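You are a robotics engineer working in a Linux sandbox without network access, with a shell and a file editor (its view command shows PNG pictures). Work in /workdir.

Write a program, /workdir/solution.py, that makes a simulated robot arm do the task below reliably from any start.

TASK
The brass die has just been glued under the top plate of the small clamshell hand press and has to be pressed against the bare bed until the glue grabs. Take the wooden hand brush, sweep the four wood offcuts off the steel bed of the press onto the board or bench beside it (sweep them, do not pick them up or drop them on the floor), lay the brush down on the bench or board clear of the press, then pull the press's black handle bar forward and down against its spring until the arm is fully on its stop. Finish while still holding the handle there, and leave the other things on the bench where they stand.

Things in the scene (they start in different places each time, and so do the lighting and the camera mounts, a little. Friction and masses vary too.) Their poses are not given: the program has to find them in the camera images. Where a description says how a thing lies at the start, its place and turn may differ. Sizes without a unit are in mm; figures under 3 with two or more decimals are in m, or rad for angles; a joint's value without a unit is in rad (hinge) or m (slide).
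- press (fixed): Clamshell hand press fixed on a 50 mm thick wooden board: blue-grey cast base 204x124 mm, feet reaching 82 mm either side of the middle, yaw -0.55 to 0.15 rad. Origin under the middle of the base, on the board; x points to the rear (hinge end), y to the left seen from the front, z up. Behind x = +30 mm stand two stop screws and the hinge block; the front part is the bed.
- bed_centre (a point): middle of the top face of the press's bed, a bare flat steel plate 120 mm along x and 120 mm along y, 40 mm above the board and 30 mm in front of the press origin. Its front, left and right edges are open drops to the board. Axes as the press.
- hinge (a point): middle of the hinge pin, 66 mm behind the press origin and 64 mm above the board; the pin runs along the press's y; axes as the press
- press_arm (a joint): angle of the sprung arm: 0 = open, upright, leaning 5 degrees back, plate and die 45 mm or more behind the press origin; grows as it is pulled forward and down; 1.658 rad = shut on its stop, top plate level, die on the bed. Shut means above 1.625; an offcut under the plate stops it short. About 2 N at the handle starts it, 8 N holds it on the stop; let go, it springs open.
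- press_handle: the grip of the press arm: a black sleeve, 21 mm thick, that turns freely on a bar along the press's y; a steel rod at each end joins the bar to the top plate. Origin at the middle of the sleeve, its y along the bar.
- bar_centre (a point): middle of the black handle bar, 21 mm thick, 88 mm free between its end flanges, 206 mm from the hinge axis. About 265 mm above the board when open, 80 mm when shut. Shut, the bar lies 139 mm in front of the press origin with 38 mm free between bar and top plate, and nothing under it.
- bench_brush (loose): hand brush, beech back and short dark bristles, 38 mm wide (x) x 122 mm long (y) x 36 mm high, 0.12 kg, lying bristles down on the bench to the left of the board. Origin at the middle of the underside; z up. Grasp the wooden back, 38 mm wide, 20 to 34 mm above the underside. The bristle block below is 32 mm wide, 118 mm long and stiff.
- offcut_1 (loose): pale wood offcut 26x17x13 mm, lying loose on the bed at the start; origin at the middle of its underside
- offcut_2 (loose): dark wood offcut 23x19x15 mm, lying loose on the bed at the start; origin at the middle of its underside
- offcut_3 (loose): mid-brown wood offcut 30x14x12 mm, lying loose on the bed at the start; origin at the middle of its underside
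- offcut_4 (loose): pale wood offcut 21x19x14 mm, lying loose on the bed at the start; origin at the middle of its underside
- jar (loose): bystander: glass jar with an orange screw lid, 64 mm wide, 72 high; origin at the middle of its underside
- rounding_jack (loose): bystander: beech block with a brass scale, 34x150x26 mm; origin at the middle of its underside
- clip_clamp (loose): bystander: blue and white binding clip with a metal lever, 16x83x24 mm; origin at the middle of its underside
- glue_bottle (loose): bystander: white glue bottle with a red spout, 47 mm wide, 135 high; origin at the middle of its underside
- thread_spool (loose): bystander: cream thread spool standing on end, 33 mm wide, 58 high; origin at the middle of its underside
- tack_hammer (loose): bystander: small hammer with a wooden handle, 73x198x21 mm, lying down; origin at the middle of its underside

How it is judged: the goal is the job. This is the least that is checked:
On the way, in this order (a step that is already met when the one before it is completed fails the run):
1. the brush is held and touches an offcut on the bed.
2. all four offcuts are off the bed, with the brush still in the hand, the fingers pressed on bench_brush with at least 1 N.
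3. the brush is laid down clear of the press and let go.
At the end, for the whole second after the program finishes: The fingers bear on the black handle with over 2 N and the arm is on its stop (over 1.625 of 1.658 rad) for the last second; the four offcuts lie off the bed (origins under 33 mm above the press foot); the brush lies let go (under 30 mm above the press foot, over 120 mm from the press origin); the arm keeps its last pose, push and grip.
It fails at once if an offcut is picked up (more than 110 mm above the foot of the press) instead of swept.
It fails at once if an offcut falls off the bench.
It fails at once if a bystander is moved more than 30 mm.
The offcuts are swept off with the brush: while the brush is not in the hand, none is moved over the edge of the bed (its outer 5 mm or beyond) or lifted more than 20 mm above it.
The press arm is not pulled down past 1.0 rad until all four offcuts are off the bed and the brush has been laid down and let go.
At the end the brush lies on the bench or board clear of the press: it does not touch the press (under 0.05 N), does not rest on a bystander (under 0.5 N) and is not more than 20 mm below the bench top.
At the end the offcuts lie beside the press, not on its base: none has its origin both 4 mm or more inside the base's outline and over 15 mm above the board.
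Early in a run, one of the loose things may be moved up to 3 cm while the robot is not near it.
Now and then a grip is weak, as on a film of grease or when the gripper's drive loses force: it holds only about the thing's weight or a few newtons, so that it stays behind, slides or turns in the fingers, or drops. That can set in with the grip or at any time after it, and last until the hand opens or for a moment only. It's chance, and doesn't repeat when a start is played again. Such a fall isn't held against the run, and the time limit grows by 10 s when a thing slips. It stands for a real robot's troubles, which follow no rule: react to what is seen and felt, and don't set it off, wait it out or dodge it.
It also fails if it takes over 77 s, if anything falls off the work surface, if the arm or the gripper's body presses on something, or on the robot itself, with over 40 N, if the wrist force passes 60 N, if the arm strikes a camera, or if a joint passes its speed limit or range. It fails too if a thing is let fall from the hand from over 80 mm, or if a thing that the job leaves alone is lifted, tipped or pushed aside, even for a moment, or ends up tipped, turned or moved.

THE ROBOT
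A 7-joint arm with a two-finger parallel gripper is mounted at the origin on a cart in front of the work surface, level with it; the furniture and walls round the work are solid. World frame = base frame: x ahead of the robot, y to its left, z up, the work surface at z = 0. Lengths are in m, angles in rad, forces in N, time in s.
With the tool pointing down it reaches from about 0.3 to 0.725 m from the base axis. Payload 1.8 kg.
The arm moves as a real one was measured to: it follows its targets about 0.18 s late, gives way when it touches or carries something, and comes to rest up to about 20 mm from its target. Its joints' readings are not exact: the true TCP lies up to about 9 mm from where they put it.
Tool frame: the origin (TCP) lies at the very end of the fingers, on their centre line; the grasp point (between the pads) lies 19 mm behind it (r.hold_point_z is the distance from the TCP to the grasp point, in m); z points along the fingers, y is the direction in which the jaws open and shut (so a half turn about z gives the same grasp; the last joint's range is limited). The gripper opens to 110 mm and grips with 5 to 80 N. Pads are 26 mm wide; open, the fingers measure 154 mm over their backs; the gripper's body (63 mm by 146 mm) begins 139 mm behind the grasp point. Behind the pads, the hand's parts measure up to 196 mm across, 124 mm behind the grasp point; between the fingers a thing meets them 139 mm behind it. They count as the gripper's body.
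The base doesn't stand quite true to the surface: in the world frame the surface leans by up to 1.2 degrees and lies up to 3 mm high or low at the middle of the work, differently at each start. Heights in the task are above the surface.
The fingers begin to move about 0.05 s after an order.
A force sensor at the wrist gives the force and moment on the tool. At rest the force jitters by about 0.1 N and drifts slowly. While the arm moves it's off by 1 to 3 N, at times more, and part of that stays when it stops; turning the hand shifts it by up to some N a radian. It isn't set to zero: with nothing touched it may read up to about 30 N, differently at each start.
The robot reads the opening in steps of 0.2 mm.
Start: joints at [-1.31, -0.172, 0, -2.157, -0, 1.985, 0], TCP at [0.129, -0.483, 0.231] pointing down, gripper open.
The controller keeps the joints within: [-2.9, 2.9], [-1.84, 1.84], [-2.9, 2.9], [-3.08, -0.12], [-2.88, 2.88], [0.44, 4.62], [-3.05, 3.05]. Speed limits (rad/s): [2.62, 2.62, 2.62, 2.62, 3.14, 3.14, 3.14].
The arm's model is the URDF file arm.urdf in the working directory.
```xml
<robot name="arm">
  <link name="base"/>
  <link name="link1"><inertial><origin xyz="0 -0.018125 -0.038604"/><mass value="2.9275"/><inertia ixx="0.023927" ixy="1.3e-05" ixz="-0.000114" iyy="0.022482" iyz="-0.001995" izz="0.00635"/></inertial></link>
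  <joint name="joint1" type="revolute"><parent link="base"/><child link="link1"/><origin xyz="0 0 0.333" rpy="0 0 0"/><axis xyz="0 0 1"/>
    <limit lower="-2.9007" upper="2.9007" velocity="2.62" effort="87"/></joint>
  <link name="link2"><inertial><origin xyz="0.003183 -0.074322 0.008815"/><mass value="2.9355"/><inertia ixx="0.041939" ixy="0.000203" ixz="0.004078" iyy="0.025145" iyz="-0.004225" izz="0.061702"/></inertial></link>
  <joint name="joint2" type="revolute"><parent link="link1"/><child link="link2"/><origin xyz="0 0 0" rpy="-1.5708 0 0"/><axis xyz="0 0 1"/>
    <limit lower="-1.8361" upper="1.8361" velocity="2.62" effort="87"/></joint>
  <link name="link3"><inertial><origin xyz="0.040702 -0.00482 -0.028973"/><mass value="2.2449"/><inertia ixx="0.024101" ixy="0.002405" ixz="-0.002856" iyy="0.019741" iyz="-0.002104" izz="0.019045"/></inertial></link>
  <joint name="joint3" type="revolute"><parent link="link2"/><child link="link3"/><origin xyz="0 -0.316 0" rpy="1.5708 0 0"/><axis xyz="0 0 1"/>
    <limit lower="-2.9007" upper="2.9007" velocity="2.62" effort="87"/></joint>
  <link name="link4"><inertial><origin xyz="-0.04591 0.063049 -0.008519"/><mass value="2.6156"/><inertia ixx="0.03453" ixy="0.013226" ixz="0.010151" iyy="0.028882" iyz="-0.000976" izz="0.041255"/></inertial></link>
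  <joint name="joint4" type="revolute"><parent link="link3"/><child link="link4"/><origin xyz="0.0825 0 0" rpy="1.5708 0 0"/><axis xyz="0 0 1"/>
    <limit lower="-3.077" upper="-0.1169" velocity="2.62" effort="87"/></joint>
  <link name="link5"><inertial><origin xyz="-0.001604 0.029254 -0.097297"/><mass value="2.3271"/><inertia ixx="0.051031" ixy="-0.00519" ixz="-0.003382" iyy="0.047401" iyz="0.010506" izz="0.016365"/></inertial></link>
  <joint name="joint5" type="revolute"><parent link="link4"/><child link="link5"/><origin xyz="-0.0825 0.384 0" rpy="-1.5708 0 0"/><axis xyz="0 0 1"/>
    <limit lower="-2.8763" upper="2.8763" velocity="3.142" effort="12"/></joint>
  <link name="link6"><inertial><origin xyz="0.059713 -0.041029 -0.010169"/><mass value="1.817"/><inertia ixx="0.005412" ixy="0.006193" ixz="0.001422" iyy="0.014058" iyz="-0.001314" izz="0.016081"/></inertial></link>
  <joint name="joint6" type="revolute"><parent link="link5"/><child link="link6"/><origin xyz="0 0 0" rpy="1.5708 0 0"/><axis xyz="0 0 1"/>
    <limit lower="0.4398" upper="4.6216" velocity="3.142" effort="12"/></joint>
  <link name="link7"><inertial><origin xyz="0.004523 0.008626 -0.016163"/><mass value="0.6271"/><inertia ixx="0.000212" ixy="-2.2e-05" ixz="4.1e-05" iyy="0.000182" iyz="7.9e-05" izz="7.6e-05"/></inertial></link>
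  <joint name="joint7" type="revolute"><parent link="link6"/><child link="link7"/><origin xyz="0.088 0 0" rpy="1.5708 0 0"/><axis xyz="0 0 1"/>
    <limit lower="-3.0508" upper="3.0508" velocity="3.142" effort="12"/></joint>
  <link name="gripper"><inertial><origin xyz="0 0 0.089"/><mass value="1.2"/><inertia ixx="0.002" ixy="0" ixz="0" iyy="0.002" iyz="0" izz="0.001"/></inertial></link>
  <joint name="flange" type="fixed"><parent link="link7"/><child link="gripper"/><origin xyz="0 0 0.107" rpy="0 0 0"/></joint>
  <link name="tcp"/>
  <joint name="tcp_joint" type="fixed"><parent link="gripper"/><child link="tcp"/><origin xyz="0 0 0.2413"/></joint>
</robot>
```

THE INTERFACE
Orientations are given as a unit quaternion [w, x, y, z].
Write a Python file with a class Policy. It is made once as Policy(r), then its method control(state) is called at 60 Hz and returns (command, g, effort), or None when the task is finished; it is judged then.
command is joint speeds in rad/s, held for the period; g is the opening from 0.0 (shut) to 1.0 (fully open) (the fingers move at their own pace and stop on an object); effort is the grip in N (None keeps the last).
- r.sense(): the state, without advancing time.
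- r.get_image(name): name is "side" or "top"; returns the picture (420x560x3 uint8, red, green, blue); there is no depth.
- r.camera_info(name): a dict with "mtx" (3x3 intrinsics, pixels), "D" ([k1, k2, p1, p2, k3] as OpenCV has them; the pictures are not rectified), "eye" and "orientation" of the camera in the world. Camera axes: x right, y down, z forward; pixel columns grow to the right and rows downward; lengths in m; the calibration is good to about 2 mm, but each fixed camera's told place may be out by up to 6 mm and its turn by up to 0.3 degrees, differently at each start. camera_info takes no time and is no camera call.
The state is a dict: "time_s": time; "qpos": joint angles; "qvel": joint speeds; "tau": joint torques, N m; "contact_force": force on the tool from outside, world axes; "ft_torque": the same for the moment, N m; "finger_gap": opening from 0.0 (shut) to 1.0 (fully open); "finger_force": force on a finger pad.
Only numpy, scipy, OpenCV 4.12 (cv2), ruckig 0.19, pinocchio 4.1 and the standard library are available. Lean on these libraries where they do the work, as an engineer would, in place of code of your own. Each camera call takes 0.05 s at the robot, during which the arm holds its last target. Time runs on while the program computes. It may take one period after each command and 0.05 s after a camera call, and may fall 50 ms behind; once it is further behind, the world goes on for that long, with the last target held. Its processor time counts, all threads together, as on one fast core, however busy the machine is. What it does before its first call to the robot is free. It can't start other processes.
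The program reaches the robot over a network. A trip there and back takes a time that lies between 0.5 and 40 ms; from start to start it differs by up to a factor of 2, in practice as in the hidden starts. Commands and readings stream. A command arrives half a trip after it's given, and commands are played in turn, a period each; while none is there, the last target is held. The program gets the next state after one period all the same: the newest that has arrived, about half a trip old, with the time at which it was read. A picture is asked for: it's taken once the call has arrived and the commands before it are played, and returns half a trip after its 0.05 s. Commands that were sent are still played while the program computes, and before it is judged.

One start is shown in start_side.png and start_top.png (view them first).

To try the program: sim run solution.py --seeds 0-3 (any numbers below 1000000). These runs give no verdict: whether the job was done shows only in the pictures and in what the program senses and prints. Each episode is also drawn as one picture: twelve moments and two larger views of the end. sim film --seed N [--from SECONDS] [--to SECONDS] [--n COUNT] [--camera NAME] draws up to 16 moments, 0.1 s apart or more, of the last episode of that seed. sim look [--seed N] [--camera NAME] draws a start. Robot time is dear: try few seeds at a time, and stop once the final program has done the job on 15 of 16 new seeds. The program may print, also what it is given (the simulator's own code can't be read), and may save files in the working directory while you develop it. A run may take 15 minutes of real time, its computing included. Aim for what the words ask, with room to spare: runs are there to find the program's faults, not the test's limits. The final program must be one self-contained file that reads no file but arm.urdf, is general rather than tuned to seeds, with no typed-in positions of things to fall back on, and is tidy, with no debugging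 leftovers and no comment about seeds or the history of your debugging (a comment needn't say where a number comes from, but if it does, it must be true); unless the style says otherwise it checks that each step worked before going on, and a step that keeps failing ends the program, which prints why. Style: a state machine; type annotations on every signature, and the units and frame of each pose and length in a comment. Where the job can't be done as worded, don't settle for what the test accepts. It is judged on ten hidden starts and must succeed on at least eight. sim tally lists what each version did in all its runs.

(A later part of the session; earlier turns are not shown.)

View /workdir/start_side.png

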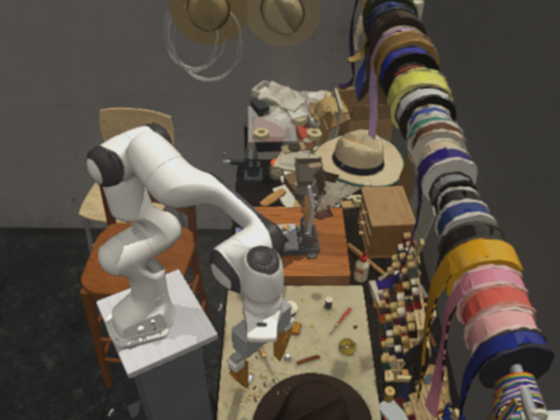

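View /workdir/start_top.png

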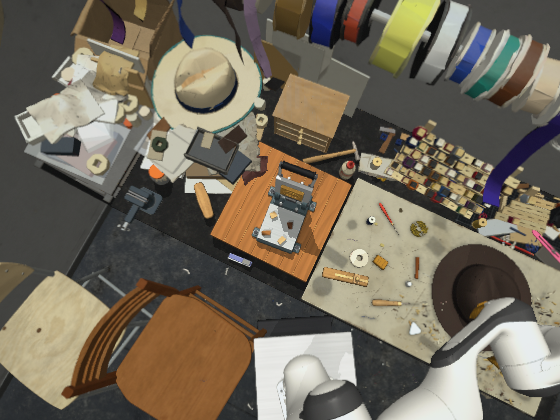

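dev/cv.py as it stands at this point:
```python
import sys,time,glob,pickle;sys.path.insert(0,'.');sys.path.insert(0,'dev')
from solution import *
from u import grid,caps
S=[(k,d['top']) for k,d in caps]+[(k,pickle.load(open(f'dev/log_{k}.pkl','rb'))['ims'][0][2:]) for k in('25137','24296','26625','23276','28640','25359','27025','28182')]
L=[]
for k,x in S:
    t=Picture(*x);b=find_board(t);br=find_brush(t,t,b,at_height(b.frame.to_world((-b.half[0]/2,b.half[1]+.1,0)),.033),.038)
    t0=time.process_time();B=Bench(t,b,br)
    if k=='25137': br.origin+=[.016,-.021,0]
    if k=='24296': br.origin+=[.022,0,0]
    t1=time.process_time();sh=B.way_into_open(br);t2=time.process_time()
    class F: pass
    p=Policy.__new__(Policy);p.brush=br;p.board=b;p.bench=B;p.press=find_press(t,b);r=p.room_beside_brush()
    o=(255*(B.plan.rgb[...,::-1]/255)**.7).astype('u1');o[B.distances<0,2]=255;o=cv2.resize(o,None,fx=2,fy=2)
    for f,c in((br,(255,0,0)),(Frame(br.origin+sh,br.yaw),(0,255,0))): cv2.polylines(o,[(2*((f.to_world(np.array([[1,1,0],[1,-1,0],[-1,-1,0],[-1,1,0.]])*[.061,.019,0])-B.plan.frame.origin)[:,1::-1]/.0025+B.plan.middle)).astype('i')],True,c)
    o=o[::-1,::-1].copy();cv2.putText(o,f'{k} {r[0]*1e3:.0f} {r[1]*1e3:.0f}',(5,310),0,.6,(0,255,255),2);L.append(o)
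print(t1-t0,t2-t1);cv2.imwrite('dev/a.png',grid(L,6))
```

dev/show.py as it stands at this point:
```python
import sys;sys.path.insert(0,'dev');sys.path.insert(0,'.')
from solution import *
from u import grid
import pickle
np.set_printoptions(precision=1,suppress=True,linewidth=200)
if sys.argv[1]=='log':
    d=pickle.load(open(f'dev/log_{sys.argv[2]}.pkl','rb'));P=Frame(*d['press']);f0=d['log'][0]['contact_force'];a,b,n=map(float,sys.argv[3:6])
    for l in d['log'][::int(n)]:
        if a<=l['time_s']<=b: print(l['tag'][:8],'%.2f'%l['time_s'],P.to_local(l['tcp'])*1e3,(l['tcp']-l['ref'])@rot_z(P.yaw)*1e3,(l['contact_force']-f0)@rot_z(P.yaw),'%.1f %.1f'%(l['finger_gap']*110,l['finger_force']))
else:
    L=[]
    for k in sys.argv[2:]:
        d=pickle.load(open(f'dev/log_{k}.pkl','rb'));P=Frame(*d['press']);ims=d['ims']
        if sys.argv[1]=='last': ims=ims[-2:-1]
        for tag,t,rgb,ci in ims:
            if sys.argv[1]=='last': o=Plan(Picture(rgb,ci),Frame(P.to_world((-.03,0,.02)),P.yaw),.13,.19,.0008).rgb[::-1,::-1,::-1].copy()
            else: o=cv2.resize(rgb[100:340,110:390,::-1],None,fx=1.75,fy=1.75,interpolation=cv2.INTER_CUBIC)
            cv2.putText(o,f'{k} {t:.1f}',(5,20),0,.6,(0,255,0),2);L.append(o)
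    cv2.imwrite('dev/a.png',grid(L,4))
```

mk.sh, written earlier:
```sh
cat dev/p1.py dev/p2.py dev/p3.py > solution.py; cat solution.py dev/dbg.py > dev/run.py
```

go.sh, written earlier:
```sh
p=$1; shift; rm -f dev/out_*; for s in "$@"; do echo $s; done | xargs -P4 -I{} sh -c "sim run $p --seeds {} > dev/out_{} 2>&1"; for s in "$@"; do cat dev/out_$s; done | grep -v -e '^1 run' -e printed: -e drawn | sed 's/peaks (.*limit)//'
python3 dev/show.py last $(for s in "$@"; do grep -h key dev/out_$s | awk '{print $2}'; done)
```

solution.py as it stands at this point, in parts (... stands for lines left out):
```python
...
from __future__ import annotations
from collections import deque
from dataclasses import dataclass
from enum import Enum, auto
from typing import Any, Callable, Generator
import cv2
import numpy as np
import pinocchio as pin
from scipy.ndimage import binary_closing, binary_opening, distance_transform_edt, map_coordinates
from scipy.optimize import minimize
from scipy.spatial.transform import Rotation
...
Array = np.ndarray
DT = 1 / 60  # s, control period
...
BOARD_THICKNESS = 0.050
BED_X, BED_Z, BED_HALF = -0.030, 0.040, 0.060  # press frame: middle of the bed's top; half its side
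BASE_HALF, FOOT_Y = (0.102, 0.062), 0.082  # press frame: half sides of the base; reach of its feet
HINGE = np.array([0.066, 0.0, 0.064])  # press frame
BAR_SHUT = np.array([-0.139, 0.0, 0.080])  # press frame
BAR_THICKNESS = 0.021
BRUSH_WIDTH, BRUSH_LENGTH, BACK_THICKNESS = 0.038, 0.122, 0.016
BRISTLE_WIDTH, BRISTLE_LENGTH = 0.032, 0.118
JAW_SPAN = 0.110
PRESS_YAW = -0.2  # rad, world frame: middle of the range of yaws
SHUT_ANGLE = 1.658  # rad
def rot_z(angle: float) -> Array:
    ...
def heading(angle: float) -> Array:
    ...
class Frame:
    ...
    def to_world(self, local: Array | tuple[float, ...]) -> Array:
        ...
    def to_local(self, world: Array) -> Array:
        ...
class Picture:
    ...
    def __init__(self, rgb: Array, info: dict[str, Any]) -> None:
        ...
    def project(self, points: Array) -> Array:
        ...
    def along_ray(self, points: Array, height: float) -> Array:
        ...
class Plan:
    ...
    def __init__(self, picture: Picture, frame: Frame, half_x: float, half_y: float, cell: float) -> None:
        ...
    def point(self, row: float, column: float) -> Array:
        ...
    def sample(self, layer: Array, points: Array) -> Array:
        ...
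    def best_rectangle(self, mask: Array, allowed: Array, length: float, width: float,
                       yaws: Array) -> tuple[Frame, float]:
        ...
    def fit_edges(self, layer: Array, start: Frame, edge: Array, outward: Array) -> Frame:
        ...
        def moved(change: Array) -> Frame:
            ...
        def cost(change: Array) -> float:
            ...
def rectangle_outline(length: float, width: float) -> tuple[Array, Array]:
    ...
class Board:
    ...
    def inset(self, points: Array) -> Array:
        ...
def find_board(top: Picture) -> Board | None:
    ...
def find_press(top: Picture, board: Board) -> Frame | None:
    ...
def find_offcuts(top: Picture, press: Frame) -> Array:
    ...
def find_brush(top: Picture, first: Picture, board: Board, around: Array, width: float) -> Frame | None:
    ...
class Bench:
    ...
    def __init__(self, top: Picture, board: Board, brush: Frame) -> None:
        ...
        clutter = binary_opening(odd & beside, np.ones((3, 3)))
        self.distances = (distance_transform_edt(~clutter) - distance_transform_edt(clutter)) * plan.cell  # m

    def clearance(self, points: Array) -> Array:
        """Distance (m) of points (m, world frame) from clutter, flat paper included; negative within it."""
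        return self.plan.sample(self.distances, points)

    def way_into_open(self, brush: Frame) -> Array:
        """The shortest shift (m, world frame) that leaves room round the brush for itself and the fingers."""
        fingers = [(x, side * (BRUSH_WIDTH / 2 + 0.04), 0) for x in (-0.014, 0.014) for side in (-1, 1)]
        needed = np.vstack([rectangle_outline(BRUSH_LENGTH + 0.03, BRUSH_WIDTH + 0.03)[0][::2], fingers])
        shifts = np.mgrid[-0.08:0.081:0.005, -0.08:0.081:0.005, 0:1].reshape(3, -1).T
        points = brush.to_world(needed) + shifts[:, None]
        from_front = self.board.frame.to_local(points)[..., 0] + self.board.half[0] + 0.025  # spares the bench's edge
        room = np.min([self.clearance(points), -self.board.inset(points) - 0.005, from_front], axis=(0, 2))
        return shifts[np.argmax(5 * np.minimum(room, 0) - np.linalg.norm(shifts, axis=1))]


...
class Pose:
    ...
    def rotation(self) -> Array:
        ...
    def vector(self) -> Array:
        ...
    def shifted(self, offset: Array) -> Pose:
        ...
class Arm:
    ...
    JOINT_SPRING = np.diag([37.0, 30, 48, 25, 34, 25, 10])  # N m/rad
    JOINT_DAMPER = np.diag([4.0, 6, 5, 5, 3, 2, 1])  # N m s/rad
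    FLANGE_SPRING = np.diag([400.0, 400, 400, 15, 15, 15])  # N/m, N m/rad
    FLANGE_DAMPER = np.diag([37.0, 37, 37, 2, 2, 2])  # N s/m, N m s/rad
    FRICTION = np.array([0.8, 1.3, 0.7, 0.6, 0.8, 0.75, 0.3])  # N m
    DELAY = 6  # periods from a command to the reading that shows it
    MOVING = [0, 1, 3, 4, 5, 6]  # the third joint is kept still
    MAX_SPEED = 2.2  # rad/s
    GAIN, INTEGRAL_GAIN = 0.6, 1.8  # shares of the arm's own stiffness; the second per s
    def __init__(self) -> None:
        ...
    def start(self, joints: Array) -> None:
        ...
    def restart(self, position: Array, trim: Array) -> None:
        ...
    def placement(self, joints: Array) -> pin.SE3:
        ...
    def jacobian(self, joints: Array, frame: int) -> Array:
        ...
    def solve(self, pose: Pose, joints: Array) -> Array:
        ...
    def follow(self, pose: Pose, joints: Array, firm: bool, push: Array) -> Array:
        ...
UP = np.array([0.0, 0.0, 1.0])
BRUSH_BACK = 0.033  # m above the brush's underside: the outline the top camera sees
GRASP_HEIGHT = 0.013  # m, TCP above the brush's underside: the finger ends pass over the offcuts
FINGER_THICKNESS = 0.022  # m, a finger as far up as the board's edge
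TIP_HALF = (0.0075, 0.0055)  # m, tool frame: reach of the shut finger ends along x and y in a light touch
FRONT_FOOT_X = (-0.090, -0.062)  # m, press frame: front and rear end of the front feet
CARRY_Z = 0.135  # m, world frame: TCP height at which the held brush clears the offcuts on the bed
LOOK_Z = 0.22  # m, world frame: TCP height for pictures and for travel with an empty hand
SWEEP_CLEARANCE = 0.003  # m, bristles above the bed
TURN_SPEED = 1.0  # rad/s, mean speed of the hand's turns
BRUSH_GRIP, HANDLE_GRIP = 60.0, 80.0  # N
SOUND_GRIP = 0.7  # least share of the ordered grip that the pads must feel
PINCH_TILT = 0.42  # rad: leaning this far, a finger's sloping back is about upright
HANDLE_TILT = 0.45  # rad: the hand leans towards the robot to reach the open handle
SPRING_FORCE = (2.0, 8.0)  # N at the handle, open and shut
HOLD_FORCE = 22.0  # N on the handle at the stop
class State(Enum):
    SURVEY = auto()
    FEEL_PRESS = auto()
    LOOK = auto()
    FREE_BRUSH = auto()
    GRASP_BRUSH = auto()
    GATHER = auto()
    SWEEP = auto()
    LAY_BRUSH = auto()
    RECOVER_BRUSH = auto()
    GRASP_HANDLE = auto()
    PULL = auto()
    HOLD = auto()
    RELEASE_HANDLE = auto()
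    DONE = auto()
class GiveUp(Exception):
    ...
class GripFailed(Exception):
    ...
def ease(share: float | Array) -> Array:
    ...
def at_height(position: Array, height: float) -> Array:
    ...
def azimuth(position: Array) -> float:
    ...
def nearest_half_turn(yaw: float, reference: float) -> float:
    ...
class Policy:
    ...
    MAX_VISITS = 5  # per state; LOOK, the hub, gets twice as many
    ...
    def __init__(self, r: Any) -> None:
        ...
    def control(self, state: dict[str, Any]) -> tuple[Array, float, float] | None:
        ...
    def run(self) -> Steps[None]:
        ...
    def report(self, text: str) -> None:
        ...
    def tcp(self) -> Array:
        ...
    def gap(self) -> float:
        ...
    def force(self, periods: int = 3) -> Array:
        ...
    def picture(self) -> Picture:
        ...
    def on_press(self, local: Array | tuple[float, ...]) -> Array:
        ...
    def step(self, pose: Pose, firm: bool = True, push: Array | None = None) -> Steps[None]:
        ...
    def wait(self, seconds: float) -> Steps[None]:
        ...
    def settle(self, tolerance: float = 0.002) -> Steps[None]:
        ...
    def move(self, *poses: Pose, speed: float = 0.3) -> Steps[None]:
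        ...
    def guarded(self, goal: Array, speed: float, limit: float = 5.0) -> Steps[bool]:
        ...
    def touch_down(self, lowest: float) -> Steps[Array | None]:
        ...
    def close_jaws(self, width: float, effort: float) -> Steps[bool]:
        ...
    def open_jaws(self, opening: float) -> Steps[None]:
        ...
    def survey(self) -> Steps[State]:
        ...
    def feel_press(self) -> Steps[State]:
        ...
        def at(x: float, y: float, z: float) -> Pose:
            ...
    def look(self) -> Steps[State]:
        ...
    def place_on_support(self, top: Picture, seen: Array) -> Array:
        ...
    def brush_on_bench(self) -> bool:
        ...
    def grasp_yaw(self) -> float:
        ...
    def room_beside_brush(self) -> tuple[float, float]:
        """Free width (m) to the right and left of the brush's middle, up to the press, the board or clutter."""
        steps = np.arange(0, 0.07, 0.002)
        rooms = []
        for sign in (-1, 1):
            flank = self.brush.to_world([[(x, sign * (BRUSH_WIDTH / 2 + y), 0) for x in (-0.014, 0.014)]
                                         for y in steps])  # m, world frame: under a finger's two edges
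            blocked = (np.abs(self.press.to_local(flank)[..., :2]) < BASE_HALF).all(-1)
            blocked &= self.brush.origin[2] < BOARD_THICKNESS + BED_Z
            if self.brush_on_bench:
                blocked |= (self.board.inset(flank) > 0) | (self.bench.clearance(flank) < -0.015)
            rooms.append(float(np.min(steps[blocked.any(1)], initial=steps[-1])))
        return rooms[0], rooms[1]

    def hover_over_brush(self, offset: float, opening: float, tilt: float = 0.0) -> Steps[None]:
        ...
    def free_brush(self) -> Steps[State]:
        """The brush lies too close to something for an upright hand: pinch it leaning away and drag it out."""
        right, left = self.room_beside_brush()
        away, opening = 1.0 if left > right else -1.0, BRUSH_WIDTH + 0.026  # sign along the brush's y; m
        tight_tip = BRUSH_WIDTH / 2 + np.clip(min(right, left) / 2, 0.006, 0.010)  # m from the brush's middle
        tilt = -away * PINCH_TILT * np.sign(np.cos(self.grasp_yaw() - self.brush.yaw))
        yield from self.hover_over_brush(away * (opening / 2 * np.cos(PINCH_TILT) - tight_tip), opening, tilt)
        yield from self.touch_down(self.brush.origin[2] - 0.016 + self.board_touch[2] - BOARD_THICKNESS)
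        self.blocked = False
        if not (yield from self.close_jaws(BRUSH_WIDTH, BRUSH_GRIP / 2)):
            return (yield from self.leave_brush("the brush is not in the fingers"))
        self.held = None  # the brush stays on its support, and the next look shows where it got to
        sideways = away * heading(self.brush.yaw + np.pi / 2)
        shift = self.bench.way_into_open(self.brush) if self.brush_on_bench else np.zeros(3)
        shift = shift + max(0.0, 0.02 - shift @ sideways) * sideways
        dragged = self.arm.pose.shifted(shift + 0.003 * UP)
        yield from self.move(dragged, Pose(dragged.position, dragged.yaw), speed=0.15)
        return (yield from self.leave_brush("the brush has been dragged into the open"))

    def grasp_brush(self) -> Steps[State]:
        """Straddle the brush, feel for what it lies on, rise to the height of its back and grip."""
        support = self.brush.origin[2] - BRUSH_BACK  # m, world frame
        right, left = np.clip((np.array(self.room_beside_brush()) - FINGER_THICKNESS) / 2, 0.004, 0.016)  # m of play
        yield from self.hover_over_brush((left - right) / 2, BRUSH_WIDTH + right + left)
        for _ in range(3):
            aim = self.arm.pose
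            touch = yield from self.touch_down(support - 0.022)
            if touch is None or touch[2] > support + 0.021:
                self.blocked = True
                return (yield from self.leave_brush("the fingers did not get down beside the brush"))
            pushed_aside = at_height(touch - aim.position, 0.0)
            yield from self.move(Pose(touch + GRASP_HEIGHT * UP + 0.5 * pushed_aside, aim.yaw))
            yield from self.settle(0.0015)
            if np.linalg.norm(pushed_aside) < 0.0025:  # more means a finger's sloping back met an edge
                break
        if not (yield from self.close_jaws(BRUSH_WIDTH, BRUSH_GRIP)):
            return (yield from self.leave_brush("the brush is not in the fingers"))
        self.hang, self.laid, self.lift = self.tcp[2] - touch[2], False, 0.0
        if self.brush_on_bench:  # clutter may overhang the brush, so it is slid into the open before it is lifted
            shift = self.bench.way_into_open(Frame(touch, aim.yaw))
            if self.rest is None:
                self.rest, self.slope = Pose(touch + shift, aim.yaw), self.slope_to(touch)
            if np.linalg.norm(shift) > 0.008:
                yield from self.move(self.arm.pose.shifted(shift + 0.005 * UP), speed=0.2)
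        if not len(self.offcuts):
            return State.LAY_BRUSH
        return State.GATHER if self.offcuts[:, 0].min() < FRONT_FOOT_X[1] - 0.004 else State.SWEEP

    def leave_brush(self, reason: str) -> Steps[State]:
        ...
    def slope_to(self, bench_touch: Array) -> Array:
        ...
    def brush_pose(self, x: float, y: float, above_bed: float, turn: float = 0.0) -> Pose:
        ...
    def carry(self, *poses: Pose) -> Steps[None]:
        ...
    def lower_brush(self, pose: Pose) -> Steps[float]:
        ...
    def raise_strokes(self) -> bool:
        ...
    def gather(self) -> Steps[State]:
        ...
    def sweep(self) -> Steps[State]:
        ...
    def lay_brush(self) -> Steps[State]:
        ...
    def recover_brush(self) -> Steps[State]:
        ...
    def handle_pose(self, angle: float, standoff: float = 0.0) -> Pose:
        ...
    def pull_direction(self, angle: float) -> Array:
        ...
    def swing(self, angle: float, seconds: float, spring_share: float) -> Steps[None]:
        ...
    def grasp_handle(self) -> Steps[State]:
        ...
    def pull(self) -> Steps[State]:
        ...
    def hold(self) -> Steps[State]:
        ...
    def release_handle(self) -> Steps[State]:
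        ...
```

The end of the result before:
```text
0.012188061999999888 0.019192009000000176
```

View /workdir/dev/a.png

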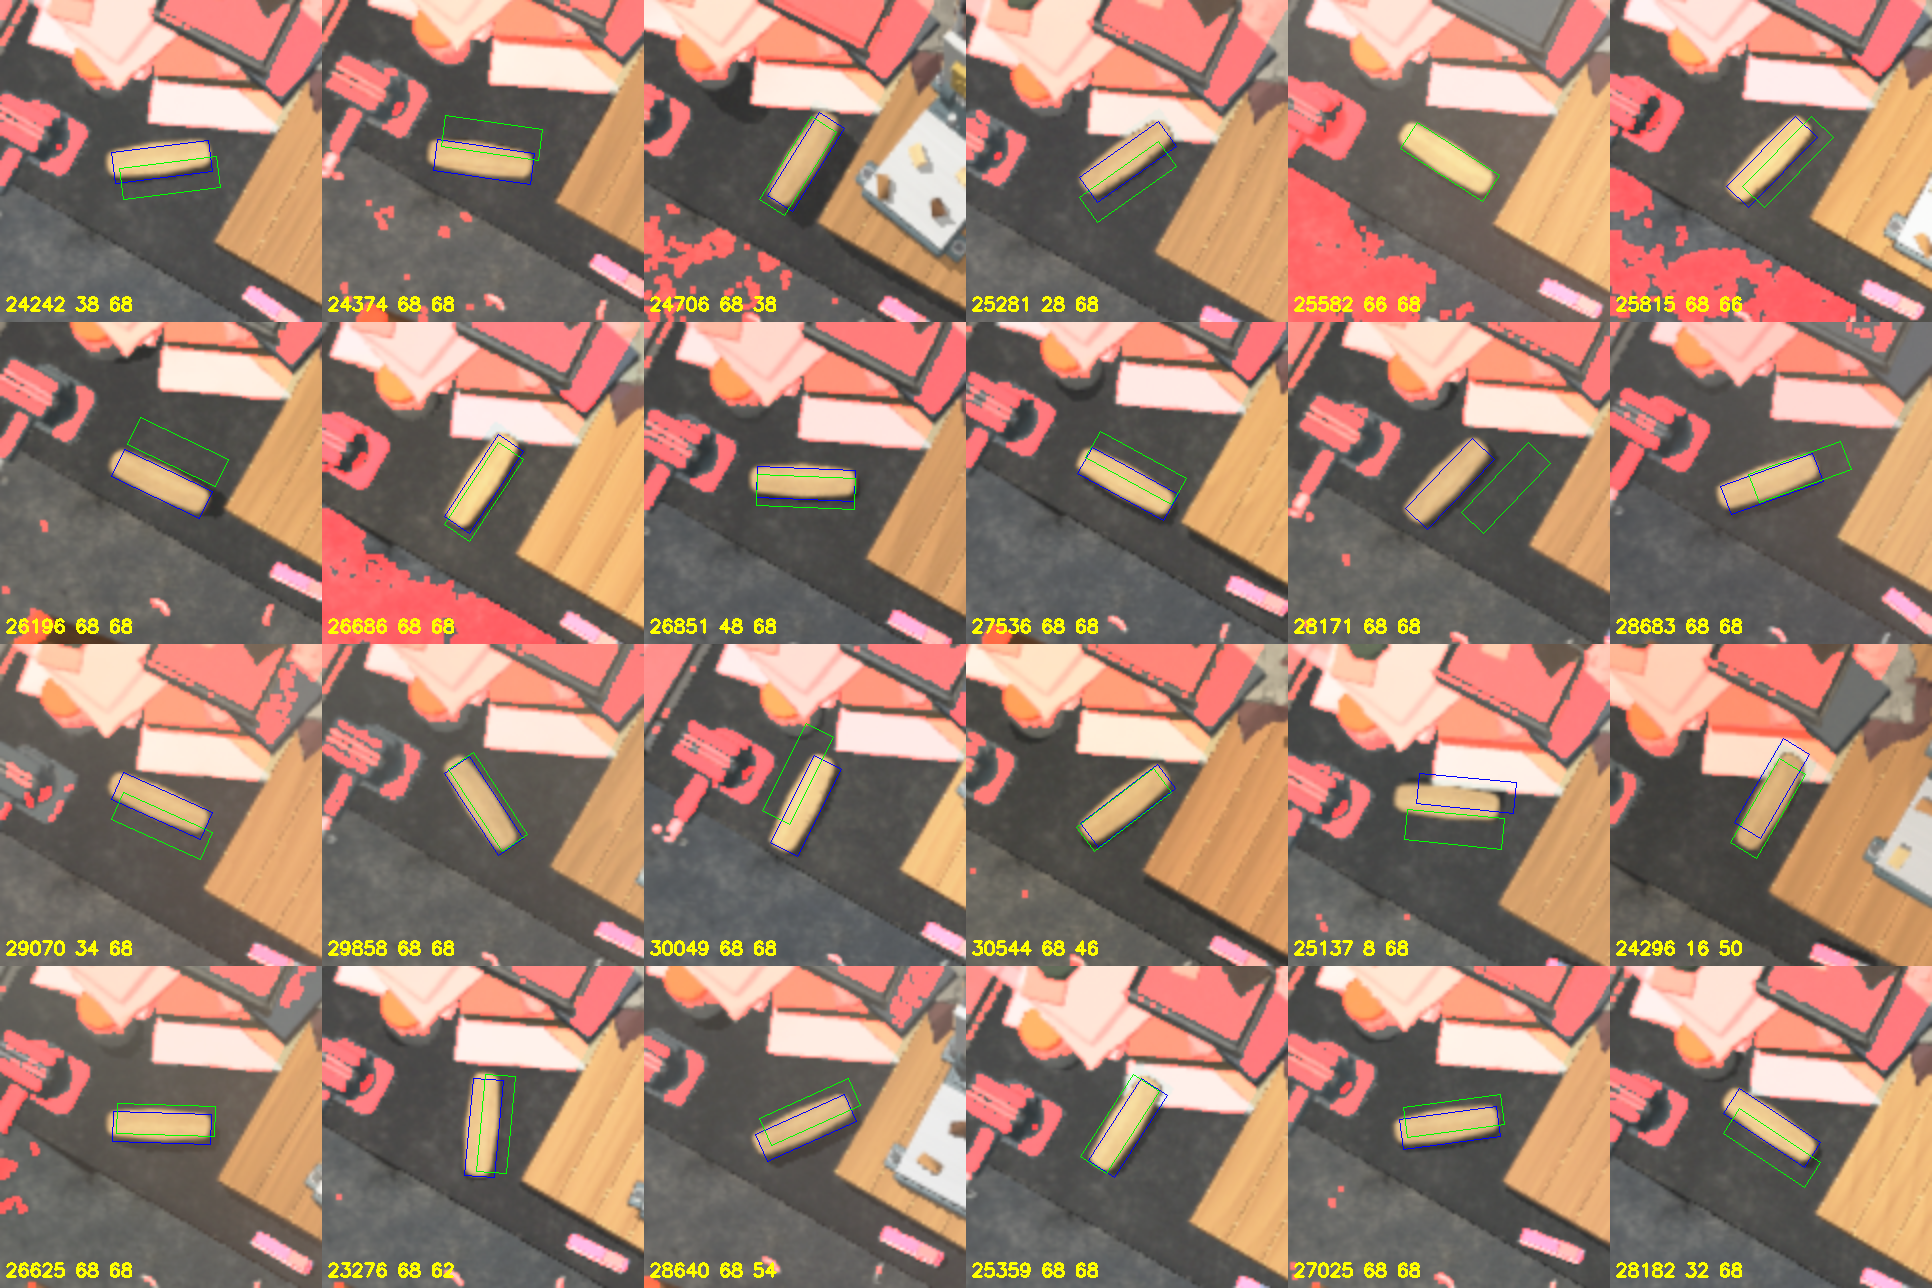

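```bash
cd /workdir; python3 - <<'E'
def rep(a,b):
    global s
    assert s.count(a)==1,a
    s=s.replace(a,b)
def between(a,b,new):
    global s
    i=s.index(a);j=s.index(b,i);s=s[:i]+new+s[j:]
s=open('dev/p1.py').read()
s=s[:s.index('    def way_into_open')]+'''    def openness(self, points: Array) -> Array:
        """Distance (m) of points (m, world frame) from clutter or the board, whichever is nearer."""
        return np.minimum(self.clearance(points), -self.board.inset(points))

    def way_into_open(self, brush: Frame) -> Array:
        """The shortest shift (m, world frame) that leaves room round the brush for itself and the fingers."""
        fingers = [(x, side * (BRUSH_WIDTH / 2 + 0.025), 0) for x in (-0.014, 0.014) for side in (-1, 1)]
        outline = brush.to_world(np.vstack([rectangle_outline(BRUSH_LENGTH, BRUSH_WIDTH)[0][::2], fingers]))
        shifts = np.mgrid[-0.07:0.071:0.005, -0.07:0.071:0.005, 0:1].reshape(3, -1).T
        # The bench ends a little in front of the board: the brush is not to be moved nearer than this to its edge.
        foremost = self.board.frame.to_local(outline)[:, 0].min()
        allowed = min(0.0, -self.board.half[0] - 0.02 - foremost)
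        shifts = shifts[shifts @ heading(self.board.frame.yaw) >= allowed - 1e-6]
        crowding = np.maximum(0.022 - self.openness(outline + shifts[:, None]), 0).max(1)
        return shifts[np.argmin(3 * crowding + np.linalg.norm(shifts, axis=1))]
'''
open('dev/p1.py','w').write(s)
s=open('dev/p3.py').read()
between("            if self.brush_on_bench:\n                blocked |=","        return rooms[0]","""            if self.brush_on_bench:
                # Clutter is mapped with the flat paper round it, which leaves the fingers their room.
                blocked |= self.board.inset(flank) > 0
                blocked |= self.bench.clearance(flank - sign * FINGER_THICKNESS * across) < 0
            rooms.append(float(np.min(steps[blocked.any(1)], initial=steps[-1])))
""")
rep("        steps = np.arange(0, 0.07, 0.002)\n","        steps, across = np.arange(0, 0.07, 0.002), heading(self.brush.yaw + np.pi / 2)\n")
rep("""                blocked |= self.bench.clearance(flank - sign * FINGER_THICKNESS * across) < 0
""","""                cluttered = self.bench.clearance(flank - sign * FINGER_THICKNESS * across) < 0
                blocked |= cluttered & (steps >= FINGER_THICKNESS)[:, None]
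""")
rep("""        away, opening = 1.0 if left > right else -1.0, BRUSH_WIDTH + 0.026  # sign along the brush's y; m
""","""        more_left = left - right  # m
        if self.brush_on_bench:
            more_left += np.diff(self.bench.openness(self.brush.to_world([(0, -0.045, 0), (0, 0.045, 0)])))[0]
        away, opening = 1.0 if more_left > 0 else -1.0, BRUSH_WIDTH + 0.026  # sign along the brush's y; m
""")
open('dev/p3.py','w').write(s)
E
sh dev/mk.sh; awk 'length>120' solution.py; python3 dev/cv.py; cp dev/a.png dev/c.png; sh dev/go.sh dev/run.py 204 203 4; python3 dev/show.py all 25137 24296 30049
```

View /workdir/dev/c.png

View /workdir/dev/a.png

```text
0.01303799200000011 0.007440043999999979
seed 204: ran (51.17 s, 0.23 s of it while the program computed)
  : {'wrist_N': 22.71, 'joint_speed': 0.69}
    key 25137
      8.6 s  LOOK
     16.3 s  the brush has been dragged into the open
     17.4 s  LOOK
     28.7 s  SWEEP
     39.0 s  LOOK
     44.5 s  PULL
     49.7 s  done: the press is held shut
    err [-0.7  2.3  0. ] cam [-7.7  1.8  0. ] press [-0.043 -0.039 -0.   ] -0.54
    side -1.0 touch [ 0.4224 -0.0508  0.0531] slope [0.0046 0.0104 0.    ] hang 0.0132 depth [ 0.0018  0.0025 -0.0044] F [ 5.3  4.6 21.2] gap 0.0169 79.99962810077704
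seed 203: ran (56.35 s, 0.33 s of it while the program computed)
  : {'wrist_N': 22.43, 'joint_speed': 0.7}
    key 24296
      8.7 s  LOOK
     14.6 s  the brush is not in the fingers
     15.7 s  LOOK
     22.6 s  the brush has been dragged into the open
     23.6 s  LOOK
     34.4 s  SWEEP
     44.1 s  LOOK
     49.7 s  PULL
     54.8 s  done: the press is held shut
    err [11.7 -4.1  0. ] cam [ 5.3 -6.1  0. ] press [-0.002  0.012 -0.   ] -0.54
    side -1.0 touch [ 0.4767 -0.0154  0.0545] slope [-0.0015 -0.004  -0.    ] hang 0.0133 depth [ 0.0001  0.0011 -0.0074] F [ 5.1  3.4 21.1] gap 0.0169 79.94536358106416
seed 4: ran (57.09 s, 0.25 s of it while the program computed)
  : {'wrist_N': 22.63, 'joint_speed': 0.69}
    key 30049
      9.2 s  LOOK
     14.0 s  the fingers did not get down beside the brush
     14.8 s  LOOK
     20.4 s  weak grip of 12.9 N: gripping again
     21.9 s  the brush has been dragged into the open
     22.9 s  LOOK
     34.3 s  SWEEP
     44.8 s  LOOK
     50.4 s  PULL
     55.6 s  done: the press is held shut
    err [10.1  5.6  0. ] cam [4.3 3.3 0. ] press [ 0.016  0.073 -0.   ] -0.65
    side -1.0 touch [0.5114 0.0306 0.0561] slope [-0.0011 -0.0049 -0.    ] hang 0.0132 depth [-0.0007 -0.0017 -0.0027] F [ 3.3  1.6 21.7] gap 0.0135 80.26436945685418
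```

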